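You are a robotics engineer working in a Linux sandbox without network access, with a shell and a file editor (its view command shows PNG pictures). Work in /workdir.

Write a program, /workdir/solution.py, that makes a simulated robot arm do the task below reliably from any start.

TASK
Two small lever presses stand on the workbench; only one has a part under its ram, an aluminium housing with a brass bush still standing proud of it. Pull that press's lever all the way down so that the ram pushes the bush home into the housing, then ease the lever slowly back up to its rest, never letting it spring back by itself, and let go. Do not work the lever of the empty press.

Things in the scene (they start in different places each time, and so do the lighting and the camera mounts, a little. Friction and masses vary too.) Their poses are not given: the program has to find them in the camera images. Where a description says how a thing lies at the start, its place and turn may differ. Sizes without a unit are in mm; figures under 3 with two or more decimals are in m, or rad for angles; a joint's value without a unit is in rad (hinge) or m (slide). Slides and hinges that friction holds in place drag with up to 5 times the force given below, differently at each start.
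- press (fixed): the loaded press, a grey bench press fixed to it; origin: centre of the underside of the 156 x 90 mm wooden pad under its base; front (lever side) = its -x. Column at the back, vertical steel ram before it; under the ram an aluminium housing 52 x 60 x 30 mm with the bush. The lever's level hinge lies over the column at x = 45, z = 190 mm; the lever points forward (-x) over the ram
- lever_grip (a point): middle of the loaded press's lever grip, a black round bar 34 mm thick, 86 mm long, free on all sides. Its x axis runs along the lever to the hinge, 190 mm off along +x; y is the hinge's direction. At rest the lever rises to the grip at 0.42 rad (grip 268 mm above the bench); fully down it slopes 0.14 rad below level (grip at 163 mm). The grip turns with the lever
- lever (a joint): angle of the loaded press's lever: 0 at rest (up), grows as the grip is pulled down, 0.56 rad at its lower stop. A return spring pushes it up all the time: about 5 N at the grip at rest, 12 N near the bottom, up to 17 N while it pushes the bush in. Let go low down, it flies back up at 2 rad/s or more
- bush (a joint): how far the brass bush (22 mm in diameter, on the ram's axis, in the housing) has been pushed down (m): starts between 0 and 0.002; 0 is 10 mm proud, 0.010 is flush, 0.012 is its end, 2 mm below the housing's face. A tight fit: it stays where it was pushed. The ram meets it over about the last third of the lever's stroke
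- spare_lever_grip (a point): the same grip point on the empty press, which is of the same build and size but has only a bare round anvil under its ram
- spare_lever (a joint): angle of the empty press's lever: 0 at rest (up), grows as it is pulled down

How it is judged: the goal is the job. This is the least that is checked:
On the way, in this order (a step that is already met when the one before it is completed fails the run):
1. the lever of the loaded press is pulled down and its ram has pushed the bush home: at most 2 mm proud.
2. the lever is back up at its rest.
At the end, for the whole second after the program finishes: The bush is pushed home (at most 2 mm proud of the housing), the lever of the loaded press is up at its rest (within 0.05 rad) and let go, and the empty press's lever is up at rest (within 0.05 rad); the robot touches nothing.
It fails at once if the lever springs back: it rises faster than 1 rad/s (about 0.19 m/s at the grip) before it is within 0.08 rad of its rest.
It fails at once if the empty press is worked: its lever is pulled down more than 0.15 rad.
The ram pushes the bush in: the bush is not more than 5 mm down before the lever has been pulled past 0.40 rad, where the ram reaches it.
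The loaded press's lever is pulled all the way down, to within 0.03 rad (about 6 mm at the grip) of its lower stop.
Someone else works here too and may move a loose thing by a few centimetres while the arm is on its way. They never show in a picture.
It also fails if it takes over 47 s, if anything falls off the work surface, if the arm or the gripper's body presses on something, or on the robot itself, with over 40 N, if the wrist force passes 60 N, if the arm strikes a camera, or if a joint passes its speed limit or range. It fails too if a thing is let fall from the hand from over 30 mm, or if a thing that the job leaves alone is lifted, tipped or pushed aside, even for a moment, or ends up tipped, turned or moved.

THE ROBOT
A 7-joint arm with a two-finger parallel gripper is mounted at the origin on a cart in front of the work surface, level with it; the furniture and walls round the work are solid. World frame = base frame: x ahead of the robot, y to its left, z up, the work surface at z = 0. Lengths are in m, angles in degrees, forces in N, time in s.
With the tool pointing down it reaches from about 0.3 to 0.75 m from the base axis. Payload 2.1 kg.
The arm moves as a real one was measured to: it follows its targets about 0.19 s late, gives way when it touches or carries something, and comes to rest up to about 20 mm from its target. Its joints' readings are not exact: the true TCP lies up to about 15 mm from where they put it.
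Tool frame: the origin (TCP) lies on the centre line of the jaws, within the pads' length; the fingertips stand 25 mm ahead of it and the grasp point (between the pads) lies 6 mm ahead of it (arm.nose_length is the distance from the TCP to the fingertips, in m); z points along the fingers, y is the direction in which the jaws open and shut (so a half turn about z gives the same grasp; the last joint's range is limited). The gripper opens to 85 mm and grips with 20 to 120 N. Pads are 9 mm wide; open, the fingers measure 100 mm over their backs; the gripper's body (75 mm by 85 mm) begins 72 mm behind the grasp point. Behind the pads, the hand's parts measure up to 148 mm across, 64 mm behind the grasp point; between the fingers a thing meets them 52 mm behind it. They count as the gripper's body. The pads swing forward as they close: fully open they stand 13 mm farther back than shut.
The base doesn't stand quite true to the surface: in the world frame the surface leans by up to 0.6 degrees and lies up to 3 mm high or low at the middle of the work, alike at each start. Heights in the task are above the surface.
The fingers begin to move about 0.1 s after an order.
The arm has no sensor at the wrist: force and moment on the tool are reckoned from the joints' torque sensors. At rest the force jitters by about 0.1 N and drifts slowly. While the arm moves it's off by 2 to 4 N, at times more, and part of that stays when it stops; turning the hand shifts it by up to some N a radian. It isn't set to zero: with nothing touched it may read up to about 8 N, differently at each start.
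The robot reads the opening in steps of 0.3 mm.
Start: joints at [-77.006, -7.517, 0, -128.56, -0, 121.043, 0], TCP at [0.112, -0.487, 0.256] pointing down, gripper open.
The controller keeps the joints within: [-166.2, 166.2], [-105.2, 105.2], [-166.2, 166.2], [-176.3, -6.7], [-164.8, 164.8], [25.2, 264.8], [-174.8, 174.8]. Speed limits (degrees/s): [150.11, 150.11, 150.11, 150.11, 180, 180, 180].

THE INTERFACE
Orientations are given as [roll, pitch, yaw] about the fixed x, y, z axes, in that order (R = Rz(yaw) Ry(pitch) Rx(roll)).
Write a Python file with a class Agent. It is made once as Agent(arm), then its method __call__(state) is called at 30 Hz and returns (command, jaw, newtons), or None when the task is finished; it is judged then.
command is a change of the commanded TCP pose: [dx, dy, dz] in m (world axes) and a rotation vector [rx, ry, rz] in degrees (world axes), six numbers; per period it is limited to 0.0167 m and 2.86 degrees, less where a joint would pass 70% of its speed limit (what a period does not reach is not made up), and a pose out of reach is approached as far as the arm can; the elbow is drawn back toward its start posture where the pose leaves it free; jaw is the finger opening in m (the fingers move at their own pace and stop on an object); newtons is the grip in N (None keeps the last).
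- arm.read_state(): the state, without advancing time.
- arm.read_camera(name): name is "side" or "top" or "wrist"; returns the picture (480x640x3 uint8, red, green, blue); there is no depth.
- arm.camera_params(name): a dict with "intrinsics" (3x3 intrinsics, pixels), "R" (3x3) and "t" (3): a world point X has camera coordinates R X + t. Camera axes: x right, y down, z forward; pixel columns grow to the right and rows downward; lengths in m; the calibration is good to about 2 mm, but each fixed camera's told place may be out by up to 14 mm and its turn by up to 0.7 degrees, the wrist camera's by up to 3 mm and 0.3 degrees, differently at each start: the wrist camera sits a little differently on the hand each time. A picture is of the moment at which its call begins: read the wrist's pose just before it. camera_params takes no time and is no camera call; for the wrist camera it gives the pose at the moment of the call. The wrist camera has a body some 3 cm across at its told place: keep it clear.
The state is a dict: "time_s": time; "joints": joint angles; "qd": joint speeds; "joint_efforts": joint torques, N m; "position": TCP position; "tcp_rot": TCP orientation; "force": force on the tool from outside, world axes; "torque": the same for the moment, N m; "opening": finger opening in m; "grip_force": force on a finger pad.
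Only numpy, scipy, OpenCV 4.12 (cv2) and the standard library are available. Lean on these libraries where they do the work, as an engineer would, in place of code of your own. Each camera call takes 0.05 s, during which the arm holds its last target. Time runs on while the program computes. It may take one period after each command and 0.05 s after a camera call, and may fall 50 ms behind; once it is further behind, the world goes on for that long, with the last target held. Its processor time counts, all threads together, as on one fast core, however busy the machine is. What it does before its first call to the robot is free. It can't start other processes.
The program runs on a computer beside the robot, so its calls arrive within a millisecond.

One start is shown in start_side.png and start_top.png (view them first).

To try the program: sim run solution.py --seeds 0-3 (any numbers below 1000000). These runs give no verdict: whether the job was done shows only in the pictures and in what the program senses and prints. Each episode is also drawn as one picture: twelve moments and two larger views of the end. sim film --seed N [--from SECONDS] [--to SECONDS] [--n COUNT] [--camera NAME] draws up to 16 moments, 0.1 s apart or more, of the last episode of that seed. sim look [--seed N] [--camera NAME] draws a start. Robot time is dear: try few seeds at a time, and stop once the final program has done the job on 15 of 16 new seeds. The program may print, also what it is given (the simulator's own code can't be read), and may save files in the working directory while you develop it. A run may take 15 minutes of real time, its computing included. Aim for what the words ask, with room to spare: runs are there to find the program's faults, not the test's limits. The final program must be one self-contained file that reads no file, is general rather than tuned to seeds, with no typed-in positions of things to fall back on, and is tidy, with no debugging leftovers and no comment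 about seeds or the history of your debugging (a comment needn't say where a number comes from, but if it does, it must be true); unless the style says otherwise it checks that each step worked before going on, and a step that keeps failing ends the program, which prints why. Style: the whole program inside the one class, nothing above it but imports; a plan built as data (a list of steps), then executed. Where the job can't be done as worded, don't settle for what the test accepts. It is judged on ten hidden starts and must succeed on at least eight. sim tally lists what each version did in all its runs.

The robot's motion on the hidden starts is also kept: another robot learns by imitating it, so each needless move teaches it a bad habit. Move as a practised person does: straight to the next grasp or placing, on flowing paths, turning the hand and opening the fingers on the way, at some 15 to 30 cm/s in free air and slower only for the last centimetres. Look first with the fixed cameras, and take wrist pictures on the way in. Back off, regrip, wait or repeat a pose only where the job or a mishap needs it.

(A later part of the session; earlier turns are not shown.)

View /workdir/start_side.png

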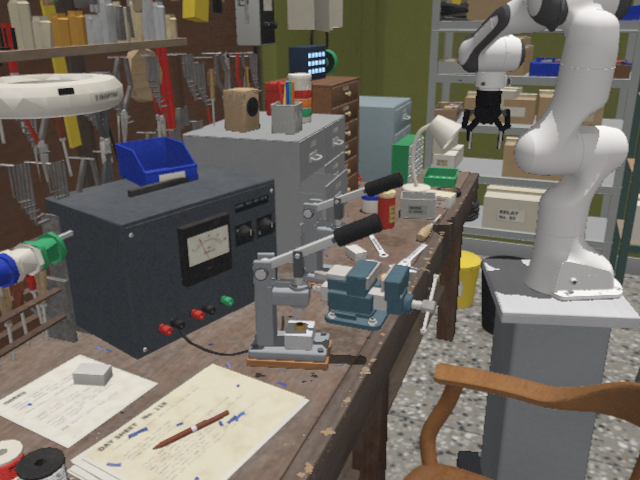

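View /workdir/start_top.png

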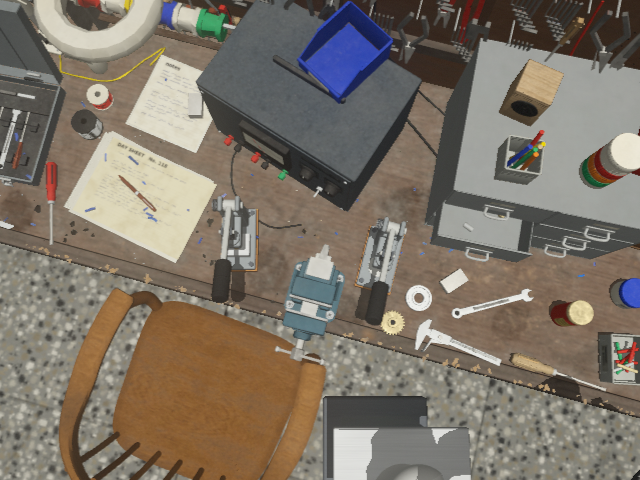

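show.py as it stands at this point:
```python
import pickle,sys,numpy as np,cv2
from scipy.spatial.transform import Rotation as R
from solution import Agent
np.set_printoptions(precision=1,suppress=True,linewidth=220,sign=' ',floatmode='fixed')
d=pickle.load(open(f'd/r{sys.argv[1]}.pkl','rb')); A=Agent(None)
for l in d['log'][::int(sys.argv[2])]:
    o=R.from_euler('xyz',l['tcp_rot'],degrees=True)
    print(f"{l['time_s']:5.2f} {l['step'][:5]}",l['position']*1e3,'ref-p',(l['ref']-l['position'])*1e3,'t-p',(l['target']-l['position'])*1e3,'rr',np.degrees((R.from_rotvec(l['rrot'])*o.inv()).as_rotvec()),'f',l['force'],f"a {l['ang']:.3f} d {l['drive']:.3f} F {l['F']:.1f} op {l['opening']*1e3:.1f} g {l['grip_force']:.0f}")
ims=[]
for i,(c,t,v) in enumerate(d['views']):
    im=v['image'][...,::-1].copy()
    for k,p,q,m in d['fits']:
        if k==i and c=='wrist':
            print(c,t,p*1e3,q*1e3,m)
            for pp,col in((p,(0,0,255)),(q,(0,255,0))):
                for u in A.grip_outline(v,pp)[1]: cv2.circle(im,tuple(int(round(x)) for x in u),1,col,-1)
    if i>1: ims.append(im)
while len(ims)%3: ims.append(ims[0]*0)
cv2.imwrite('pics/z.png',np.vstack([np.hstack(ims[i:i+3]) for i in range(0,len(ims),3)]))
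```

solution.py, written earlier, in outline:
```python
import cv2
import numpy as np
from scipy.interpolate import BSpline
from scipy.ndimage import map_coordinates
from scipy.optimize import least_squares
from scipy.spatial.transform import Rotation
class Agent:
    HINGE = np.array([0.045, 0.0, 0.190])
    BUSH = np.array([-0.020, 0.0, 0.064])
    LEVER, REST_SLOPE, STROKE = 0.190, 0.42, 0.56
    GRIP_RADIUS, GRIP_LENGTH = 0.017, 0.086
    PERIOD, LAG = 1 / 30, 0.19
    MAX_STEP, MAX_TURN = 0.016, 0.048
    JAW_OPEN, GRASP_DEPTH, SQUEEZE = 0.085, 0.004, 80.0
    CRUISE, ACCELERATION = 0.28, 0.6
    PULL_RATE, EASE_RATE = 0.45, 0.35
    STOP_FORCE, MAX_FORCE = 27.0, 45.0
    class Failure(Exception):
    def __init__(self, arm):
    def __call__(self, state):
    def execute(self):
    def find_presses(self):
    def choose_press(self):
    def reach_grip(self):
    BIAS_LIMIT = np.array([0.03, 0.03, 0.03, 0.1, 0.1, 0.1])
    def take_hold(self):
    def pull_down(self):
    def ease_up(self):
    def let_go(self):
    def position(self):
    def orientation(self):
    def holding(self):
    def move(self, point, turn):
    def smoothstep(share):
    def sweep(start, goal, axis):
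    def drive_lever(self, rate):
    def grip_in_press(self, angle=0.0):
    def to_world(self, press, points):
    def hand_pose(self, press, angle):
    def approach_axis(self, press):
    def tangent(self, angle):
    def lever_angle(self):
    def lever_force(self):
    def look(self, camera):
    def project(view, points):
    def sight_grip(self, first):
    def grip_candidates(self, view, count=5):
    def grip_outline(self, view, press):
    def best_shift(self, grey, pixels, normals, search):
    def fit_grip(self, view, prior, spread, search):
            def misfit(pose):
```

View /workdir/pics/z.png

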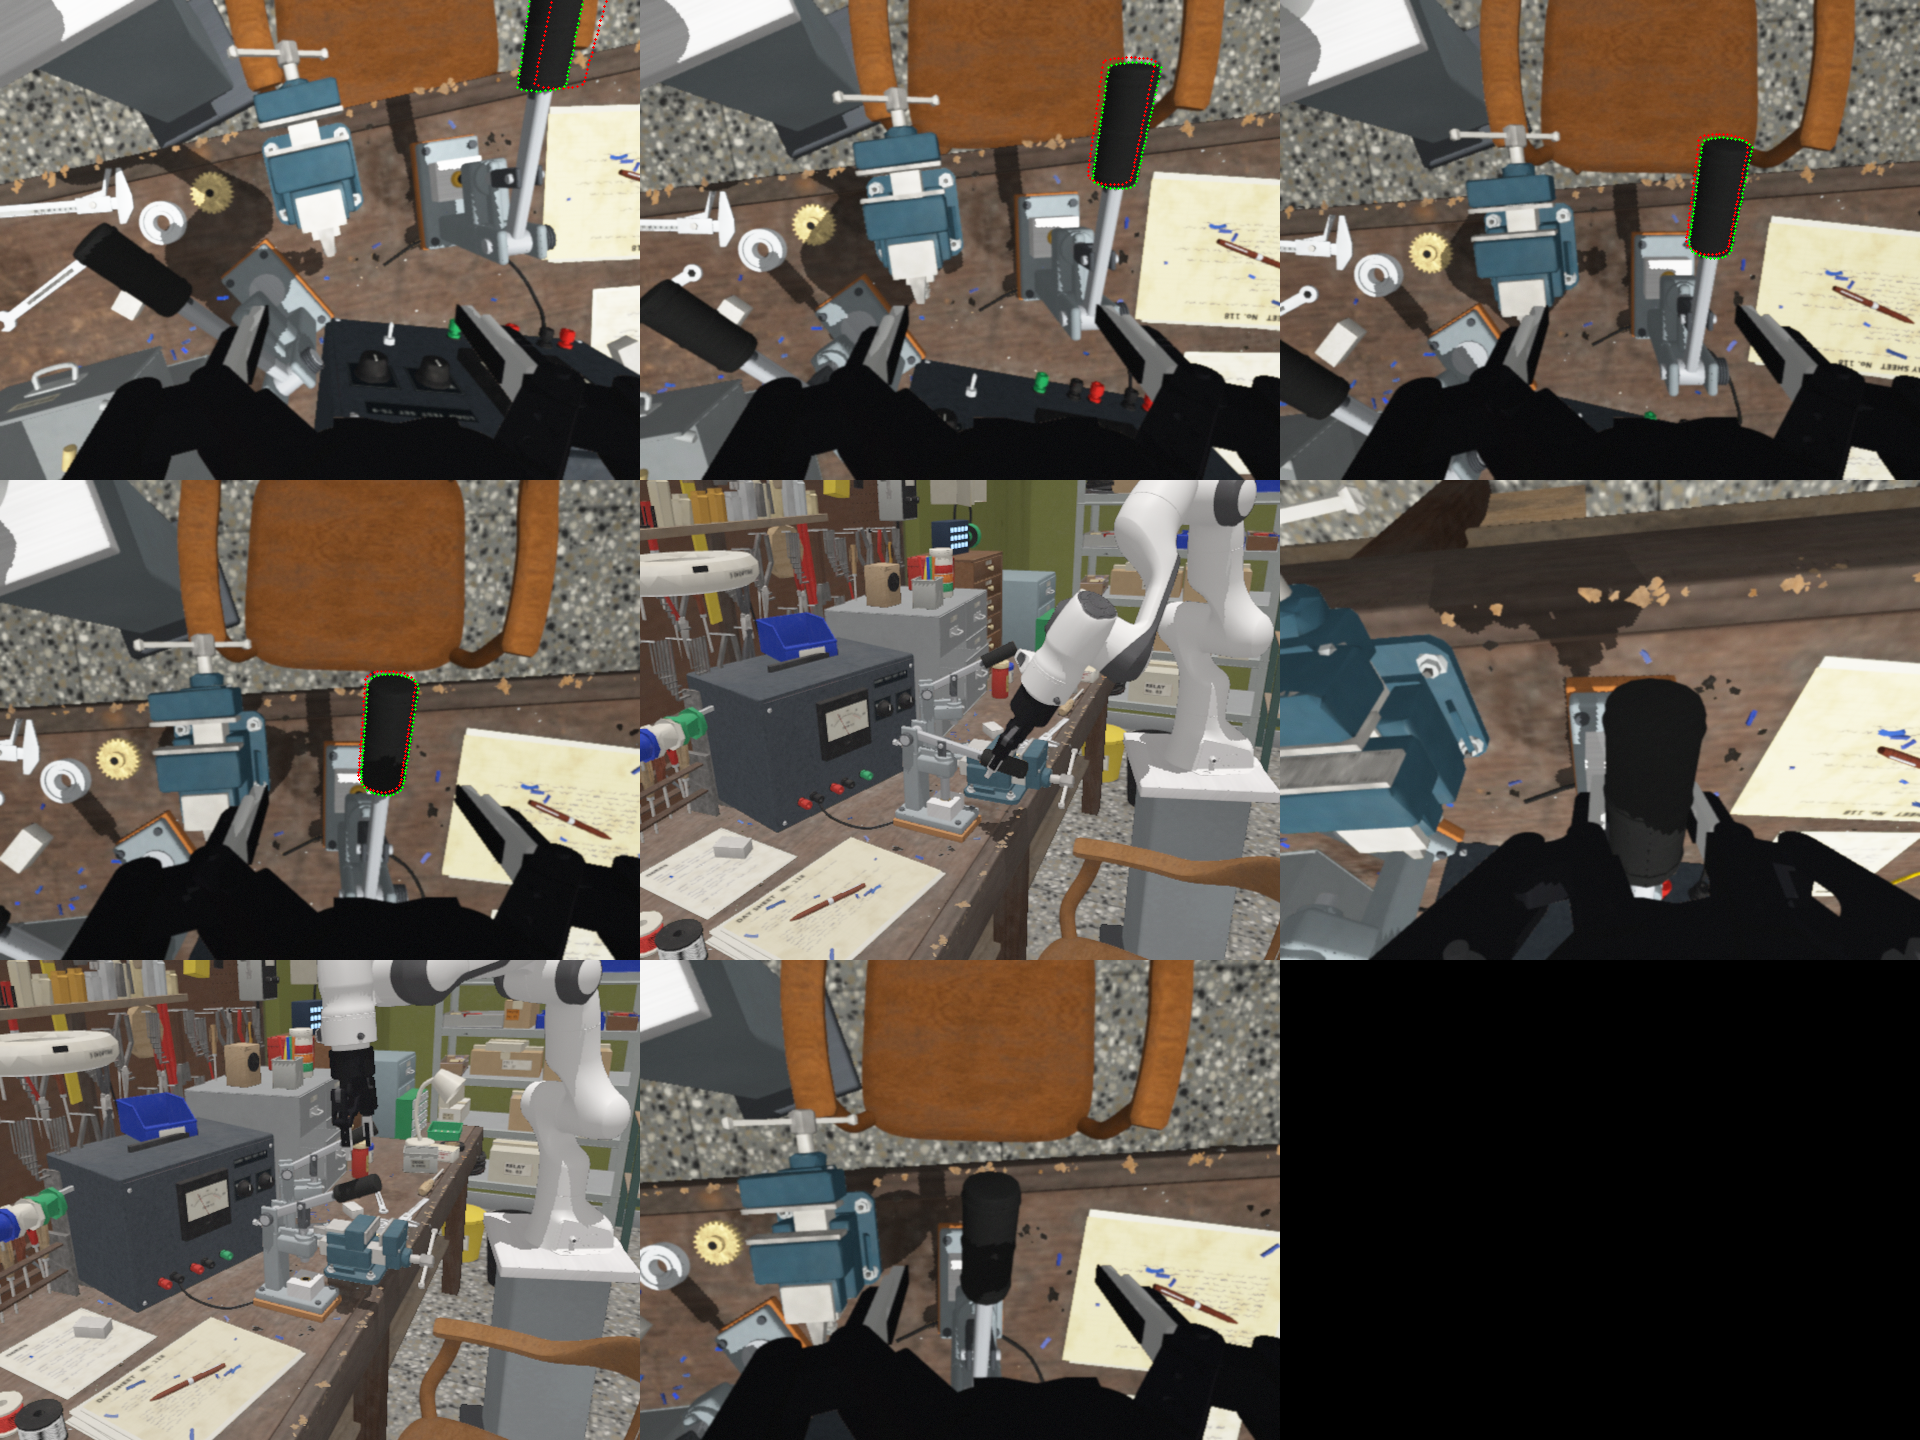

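```bash
cd /workdir; cat > side.py <<'E'
import pickle,sys,numpy as np,cv2
from solution import Agent
A=Agent(None); rows=[]
for s in sys.argv[1:]:
    d=pickle.load(open(f'd/r{s}.pkl','rb'))
    sides=[v for c,t,v in d['views'] if c=='side']
    top=d['views'][0][2]
    P=d['log'][-1]['press']
    p=min([q for k,_,q,m in d['fits'] if k==0],key=lambda q:np.linalg.norm(q[:2]-P[:2])).copy(); p[3]=P[3]
    r,m=A.fit_grip(sides[0],p,[.02,.002,.02,.005],30)
    c=A.project(sides[0],A.to_world(r,np.array([-.06,0,.16]))).astype(int); x0,y0=c[0]-80,c[1]-80; ims=[]
    for v in sides:
        im=cv2.resize(v['image'][y0:y0+160,x0:x0+160,::-1],None,fx=4,fy=4,interpolation=cv2.INTER_CUBIC)
        for ang,col in ((0,(0,255,0)),(.52,(0,0,255)),(.56,(0,255,0))):
            for t in np.linspace(0,1.23,14):
                u=(A.project(v,A.to_world(r,A.HINGE+t*(A.grip_in_press(ang)-A.HINGE)))-[x0,y0]+.5)*4
                cv2.circle(im,tuple(u.astype(int).tolist()),1,col,-1)
        ims.append(im)
    rows.append(np.hstack(ims))
cv2.imwrite('pics/z.png',np.vstack(rows))
E
python3 side.py 0
```

View /workdir/pics/z.png

View /workdir/pics/film_25_0.png

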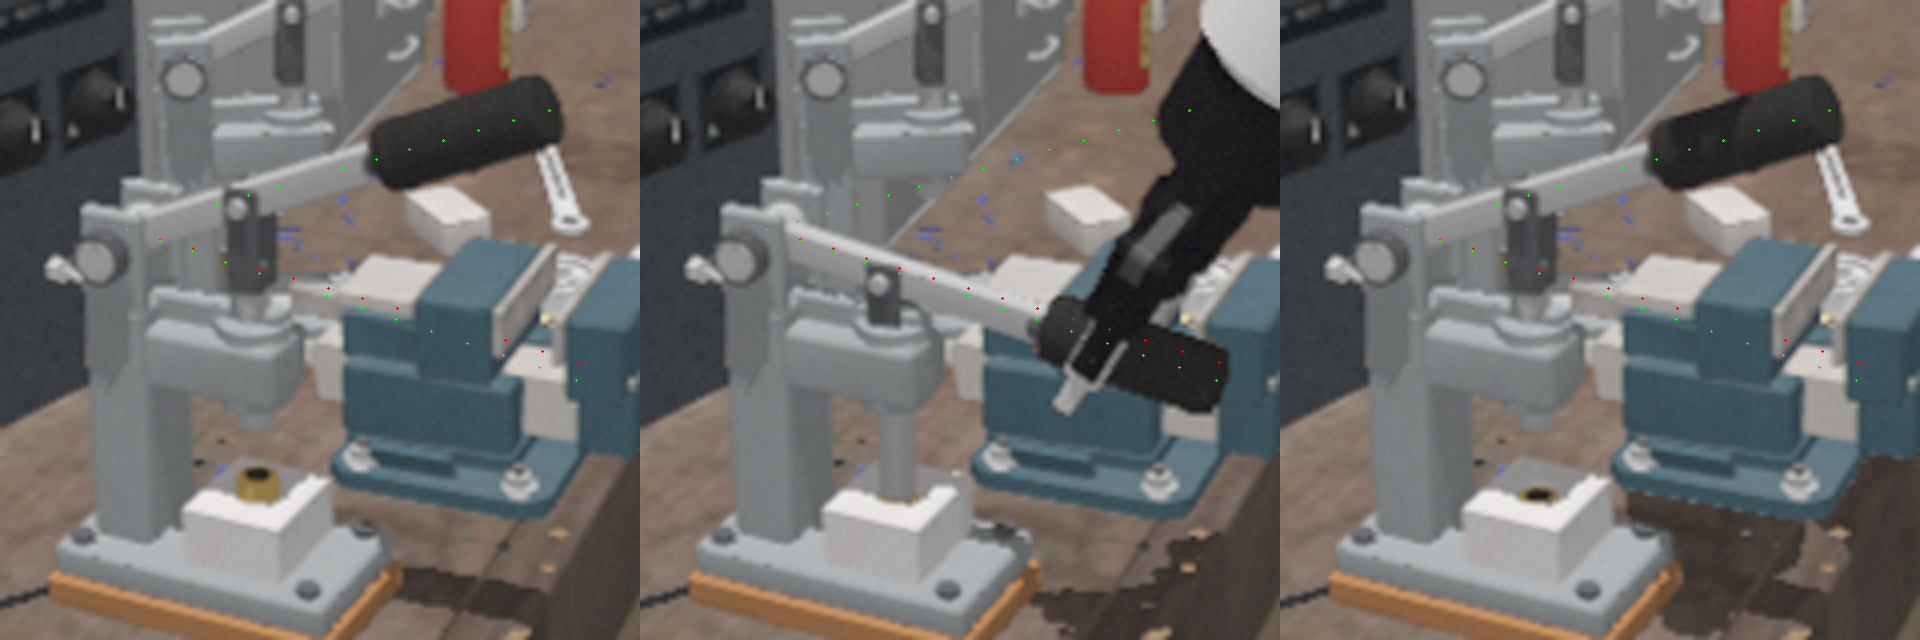

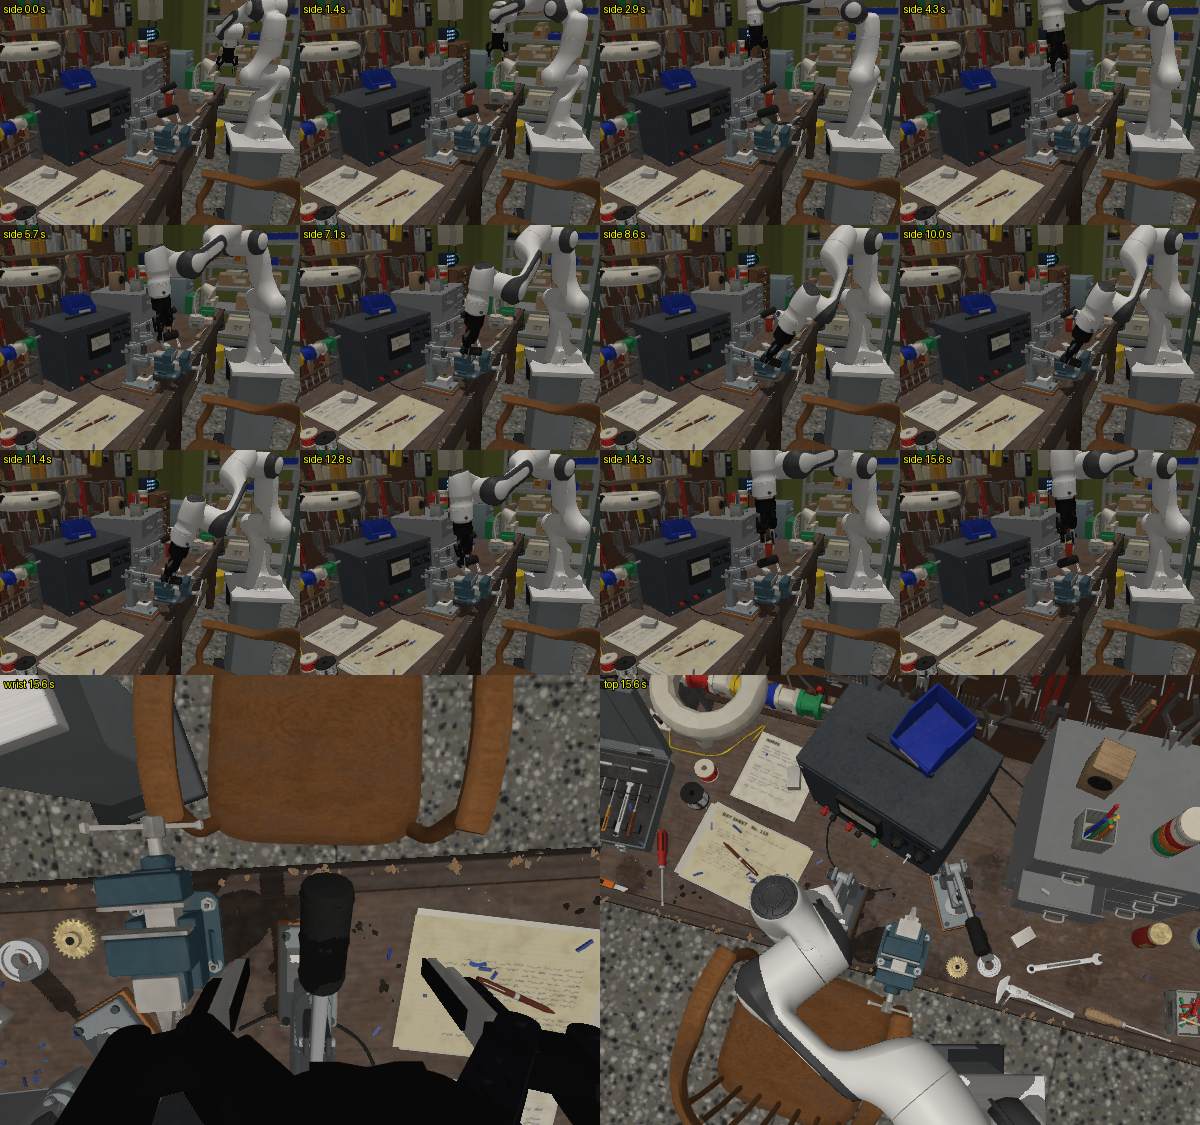

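```bash
cd /workdir; cat > ang.py <<'E'
import pickle,sys,numpy as np,cv2,warnings
from scipy.spatial.transform import Rotation as R
from solution import Agent
np.set_printoptions(precision=1,suppress=True)
A=Agent(None); B=Agent(None); B.REST_SLOPE=-.14
for s in sys.argv[1:]:
    d=pickle.load(open(f'd/r{s}.pkl','rb')); L=d['log']
    sides=[v for c,t,v in d['views'] if c=='side']; wr=[(t,v) for c,t,v in d['views'] if c=='wrist']
    P=L[-1]['press']
    p=min([q for k,_,q,m in d['fits'] if k==0],key=lambda q:np.linalg.norm(q[:2]-P[:2])).copy(); p[3]=P[3]
    r,m=A.fit_grip(sides[0],p,[.02,.002,.02,.005],30)
    e,m1=A.fit_grip(sides[-1],r,[.02,.0005,.02,.001],3)
    print(s,'end-start (side) mm',(e-r)[:3]*1e3,m1,end=' ')
    if len(sides)==3:
        b=np.r_[A.to_world(r,A.grip_in_press(.56)),r[3]]
        q,m2=B.fit_grip(sides[1],b,[.02,.0005,.02,.001],3); print('bottom-expected mm',(q-b)[:3]*1e3,m2,end=' ')
        t,v=wr[-2]; l=min(L,key=lambda l:abs(l['time_s']-t)); o=R.from_euler('xyz',l['tcp_rot'],degrees=True)
        b=np.r_[l['position'],P[3]]; q,m2=B.fit_grip(v,b,[.02,.02,.02,.1],30); print('grip in tool',o.inv().apply(q[:3]-l['position'])*1e3,m2,end=' ')
    q,m=A.fit_grip(wr[-1][1],P,[.02,.02,.01,.1],20); print('final wrist',q*1e3,m,'P',P*1e3)
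E
python3 ang.py 0; python3 show.py 0 1 | sed -n 150,175p;  python3 show.py 0 1 | grep -A14 '^ 7.6[0-9]' | head -18
```

```text
0 end-start (side) mm [ 0.  -0.1 -0. ] 0.8375 bottom-expected mm [-2.1 -0.1 -1.8] 0.675 grip in tool [-7.4 -1.5 -5.8] 0.825 final wrist [ 478.1  401.6  271.5 -299.6] 0.975 P [ 481.1  400.   263.1 -303.5]
 5.34 reach [ 478.3  402.0  286.5] ref-p [ -0.5  -0.9 -11.2] t-p [  4.1   2.4 -13.7] rr [ 0.3 -0.5  1.1] f [-7.6  1.0 -3.2] a 0.000 d 0.000 F 0.0 op 85.1 g 0
 5.38 reach [ 478.8  401.6  283.4] ref-p [-0.7 -0.6 -9.6] t-p [  3.7   2.8 -11.9] rr [ 0.3 -0.4  1.2] f [-6.8  0.9 -3.2] a 0.000 d 0.000 F 0.0 op 85.1 g 0
 5.41 reach [ 479.2  401.2  280.6] ref-p [-0.8 -0.3 -8.1] t-p [  3.3   3.1 -10.1] rr [ 0.3 -0.4  1.2] f [-6.7 -0.0 -3.3] a 0.000 d 0.000 F 0.0 op 85.1 g 0
 5.44 reach [ 479.5  400.9  278.1] ref-p [-1.1  0.1 -5.6] t-p [ 2.8  3.5 -7.4] rr [ 0.4 -0.3  1.3] f [-6.8 -1.1 -3.3] a 0.000 d 0.000 F 0.0 op 85.1 g 0
 5.47 take  [ 479.7  400.6  276.0] ref-p [-1.3  0.3 -3.4] t-p [ 2.6  3.7 -5.2] rr [ 0.4 -0.2  1.3] f [-7.0  0.7 -3.8] a 0.000 d 0.000 F 0.0 op 85.1 g 0
 5.51 take  [ 479.8  400.5  274.1] ref-p [-1.5  0.5 -1.6] t-p [ 2.5  3.9 -3.3] rr [ 0.4 -0.1  1.3] f [-6.7  0.0 -4.8] a 0.000 d 0.000 F 0.0 op 85.1 g 0
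 5.54 take  [ 479.9  400.4  272.4] ref-p [-1.6  0.6  0.1] t-p [ 2.4  4.0 -1.7] rr [ 0.4 -0.1  1.2] f [-6.7 -0.0 -4.5] a 0.000 d 0.000 F 0.0 op 85.1 g 0
 5.58 take  [ 480.0  400.3  271.1] ref-p [-1.6  0.7  1.4] t-p [ 2.3  4.1 -0.3] rr [ 0.5 -0.0  1.2] f [-6.7  0.6 -4.1] a 0.000 d 0.000 F 0.0 op 85.1 g 0
 5.61 take  [ 480.0  400.3  270.1] ref-p [-1.7  0.7  2.4] t-p [ 2.2  4.1  0.7] rr [ 0.5  0.0  1.1] f [-7.7  1.0 -3.7] a 0.000 d 0.000 F 0.0 op 81.5 g 0
 5.64 take  [ 480.1  400.2  269.3] ref-p [-1.8  0.7  3.2] t-p [ 2.2  4.1  1.4] rr [ 0.6  0.1  1.1] f [-7.5  0.6 -4.4] a 0.000 d 0.000 F 0.0 op 76.7 g 0
 5.67 take  [ 480.2  400.2  268.8] ref-p [-1.9  0.7  3.7] t-p [ 2.1  4.1  1.9] rr [ 0.6  0.1  1.0] f [-6.7 -0.2 -3.8] a 0.000 d 0.000 F 0.0 op 71.6 g 0
 5.71 take  [ 480.4  400.2  268.5] ref-p [-2.0  0.7  4.0] t-p [ 1.9  4.1  2.2] rr [ 0.6  0.2  1.0] f [-6.3 -0.6 -4.3] a 0.000 d 0.000 F 0.0 op 66.5 g 0
 5.74 take  [ 480.5  400.2  268.3] ref-p [-2.2  0.7  4.2] t-p [ 1.8  4.1  2.5] rr [ 0.7  0.2  1.0] f [-6.3 -0.1 -3.2] a 0.000 d 0.000 F 0.0 op 61.7 g 0
 5.78 take  [ 480.7  400.2  268.1] ref-p [-2.4  0.7  4.4] t-p [ 1.5  4.1  2.7] rr [ 0.7  0.3  0.9] f [-7.2  0.6 -3.7] a 0.000 d 0.000 F 0.0 op 56.6 g 0
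 5.81 take  [ 480.9  400.2  267.9] ref-p [-2.5  0.7  4.6] t-p [ 1.4  4.2  2.9] rr [ 0.8  0.3  0.9] f [-7.4  1.5 -4.4] a 0.000 d 0.000 F 0.0 op 51.6 g 0
 5.84 take  [ 481.1  400.1  267.7] ref-p [-2.7  0.8  4.9] t-p [ 1.2  4.2  3.1] rr [ 0.8  0.4  0.9] f [-6.6  1.0 -3.9] a 0.000 d 0.000 F 0.0 op 46.5 g 0
 5.88 take  [ 481.2  400.1  267.4] ref-p [-2.9  0.9  5.1] t-p [ 1.1  4.3  3.3] rr [ 0.8  0.4  0.9] f [-6.5  0.9 -4.1] a 0.000 d 0.000 F 0.0 op 41.7 g 0
 5.91 take  [ 481.4  400.0  267.2] ref-p [-3.0  1.0  5.3] t-p [ 0.9  4.4  3.5] rr [ 0.9  0.4  0.9] f [-7.0  0.3 -3.5] a 0.000 d 0.000 F 0.0 op 36.6 g 0
 5.94 pull  [ 481.5  399.8  267.1] ref-p [-0.1  0.0 -0.3] t-p [ 0.6  4.6  3.4] rr [ 0.9  0.2  0.8] f [-11.1  -1.7  -0.8] a -0.000 d 0.002 F 1.4 op 32.0 g 49
 5.97 pull  [ 481.4  399.9  267.3] ref-p [-0.3  0.1 -1.1] t-p [ 0.4  4.6  2.6] rr [ 0.8 -0.1  0.8] f [-9.0 -2.5 -0.4] a -0.001 d 0.005 F 2.7 op 31.5 g 83
 6.01 pull  [ 481.6  399.7  267.7] ref-p [-0.9  0.3 -2.3] t-p [-0.1  4.9  1.3] rr [ 0.7 -0.4  0.8] f [-9.1  0.8 -5.3] a -0.003 d 0.010 F -2.2 op 31.5 g 82
 6.04 pull  [ 481.6  399.7  267.7] ref-p [-1.4  0.5 -3.5] t-p [-0.6  5.1  0.2] rr [ 0.6 -0.8  0.8] f [-8.3  0.6 -4.3] a -0.003 d 0.017 F -1.0 op 31.5 g 82
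 6.08 pull  [ 481.5  399.8  267.6] ref-p [-1.9  0.7 -4.9] t-p [-1.2  5.2 -1.2] rr [ 0.5 -1.3  0.8] f [-8.3  0.1 -2.1] a -0.003 d 0.025 F 1.0 op 31.5 g 83
 6.11 pull  [ 481.5  399.8  267.6] ref-p [-2.7  0.9 -6.7] t-p [-1.9  5.4 -3.0] rr [ 0.3 -1.7  0.8] f [-8.5 -0.0 -3.5] a -0.003 d 0.035 F -0.3 op 31.5 g 82
 6.14 pull  [ 481.5  399.8  267.6] ref-p [-3.5  1.1 -8.7] t-p [-2.7  5.6 -5.1] rr [ 0.2 -2.2  0.8] f [-8.4 -1.0 -2.1] a -0.003 d 0.047 F 1.2 op 31.5 g 83
 6.17 pull  [ 481.5  399.9  267.6] ref-p [ -4.3   1.3 -11.0] t-p [-3.6  5.8 -7.4] rr [ 0.1 -2.5  0.8] f [-7.7 -1.4 -1.2] a -0.002 d 0.060 F 2.3 op 31.5 g 83
 7.61 pull  [ 467.5  408.9  184.0] ref-p [  0.7  -4.9 -48.7] t-p [  1.5  -0.4 -45.0] rr [-0.4 -1.1  0.3] f [-8.7  2.7  7.3] a 0.449 d 0.706 F 11.1 op 31.5 g 84
 7.64 pull  [ 467.7  408.9  182.1] ref-p [  1.2  -5.1 -49.6] t-p [  1.9  -0.6 -46.0] rr [-0.5 -1.1  0.3] f [-7.9  2.9  7.2] a 0.458 d 0.721 F 11.0 op 31.5 g 84
 7.67 pull  [ 467.8  409.0  180.1] ref-p [  1.6  -5.3 -50.4] t-p [  2.4  -0.8 -46.8] rr [-0.5 -1.1  0.2] f [-9.5  3.2  7.4] a 0.469 d 0.736 F 11.3 op 31.5 g 84
 7.71 pull  [ 468.0  409.0  177.9] ref-p [  2.0  -5.5 -51.1] t-p [  2.8  -1.0 -47.4] rr [-0.5 -1.0  0.2] f [-9.0  3.0  6.8] a 0.481 d 0.751 F 10.7 op 31.5 g 84
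 7.74 pull  [ 468.3  408.9  175.7] ref-p [  2.3  -5.7 -51.7] t-p [  3.0  -1.1 -48.0] rr [-0.4 -0.7  0.2] f [-9.1  3.4  8.2] a 0.492 d 0.766 F 12.1 op 31.5 g 84
 7.78 pull  [ 468.5  408.9  173.4] ref-p [  2.4  -5.8 -52.2] t-p [  3.2  -1.3 -48.5] rr [-0.2 -0.3  0.2] f [-9.5  4.0  8.1] a 0.505 d 0.781 F 12.1 op 31.5 g 84
 7.81 pull  [ 468.9  408.9  171.1] ref-p [  1.7  -5.7 -50.6] t-p [  2.5  -1.2 -46.9] rr [ 0.1  0.9  0.2] f [-19.8  -1.9  27.5] a 0.517 d 0.784 F 32.2 op 31.5 g 87
 7.84 pull  [ 468.9  409.2  171.1] ref-p [  1.8  -6.0 -51.5] t-p [  2.6  -1.4 -47.9] rr [ 0.3  1.6  0.2] f [-18.3  -5.8  23.8] a 0.517 d 0.789 F 28.3 op 31.5 g 86
 7.88 pull  [ 468.8  408.9  171.5] ref-p [  2.2  -5.8 -53.1] t-p [  3.0  -1.3 -49.5] rr [ 0.4  1.9  0.2] f [-11.7   1.0  14.6] a 0.515 d 0.796 F 18.7 op 31.5 g 85
 7.91 pull  [ 468.8  409.0  171.3] ref-p [  2.6  -6.0 -54.5] t-p [  3.3  -1.5 -50.9] rr [ 0.4  2.1  0.2] f [-12.7  -0.1  19.4] a 0.516 d 0.804 F 23.6 op 31.5 g 86
 7.94 pull  [ 468.9  409.1  171.4] ref-p [  2.9  -6.2 -56.4] t-p [  3.7  -1.7 -52.8] rr [ 0.5  2.2  0.2] f [-14.5  -1.8  18.8] a 0.515 d 0.814 F 23.1 op 31.5 g 85
 7.97 pull  [ 468.9  409.0  171.3] ref-p [  3.2  -6.3 -58.4] t-p [  4.0  -1.7 -54.7] rr [ 0.5  2.2  0.2] f [-15.7  -1.4  19.4] a 0.516 d 0.825 F 23.8 op 31.5 g 86
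 8.01 pull  [ 468.9  409.0  171.3] ref-p [  3.5  -6.3 -60.1] t-p [  4.2  -1.8 -56.5] rr [ 0.5  2.3  0.2] f [-16.6  -1.0  20.3] a 0.516 d 0.834 F 24.8 op 31.5 g 86
 8.04 pull  [ 468.9  409.0  171.3] ref-p [  3.7  -6.4 -61.6] t-p [  4.4  -1.9 -58.0] rr [ 0.6  2.4  0.2] f [-16.5  -0.6  21.4] a 0.516 d 0.842 F 25.9 op 31.5 g 86
 8.07 pull  [ 468.9  409.0  171.2] ref-p [  3.7  -6.4 -62.8] t-p [  4.5  -1.9 -59.2] rr [ 0.6  2.7  0.3] f [-16.9  -0.8  22.6] a 0.516 d 0.849 F 27.1 op 31.5 g 86
 8.11 pull  [ 468.9  409.0  171.2] ref-p [  3.6  -6.4 -63.8] t-p [  4.3  -1.8 -60.2] rr [ 0.8  3.1  0.3] f [-17.3  -1.1  23.7] a 0.516 d 0.854 F 28.3 op 31.5 g 86
 8.14 pull  [ 468.9  409.1  171.2] ref-p [  3.3  -6.3 -64.6] t-p [  4.1  -1.8 -60.9] rr [ 1.0  3.7  0.3] f [-18.3  -1.2  25.1] a 0.516 d 0.858 F 29.7 op 31.5 g 86
```

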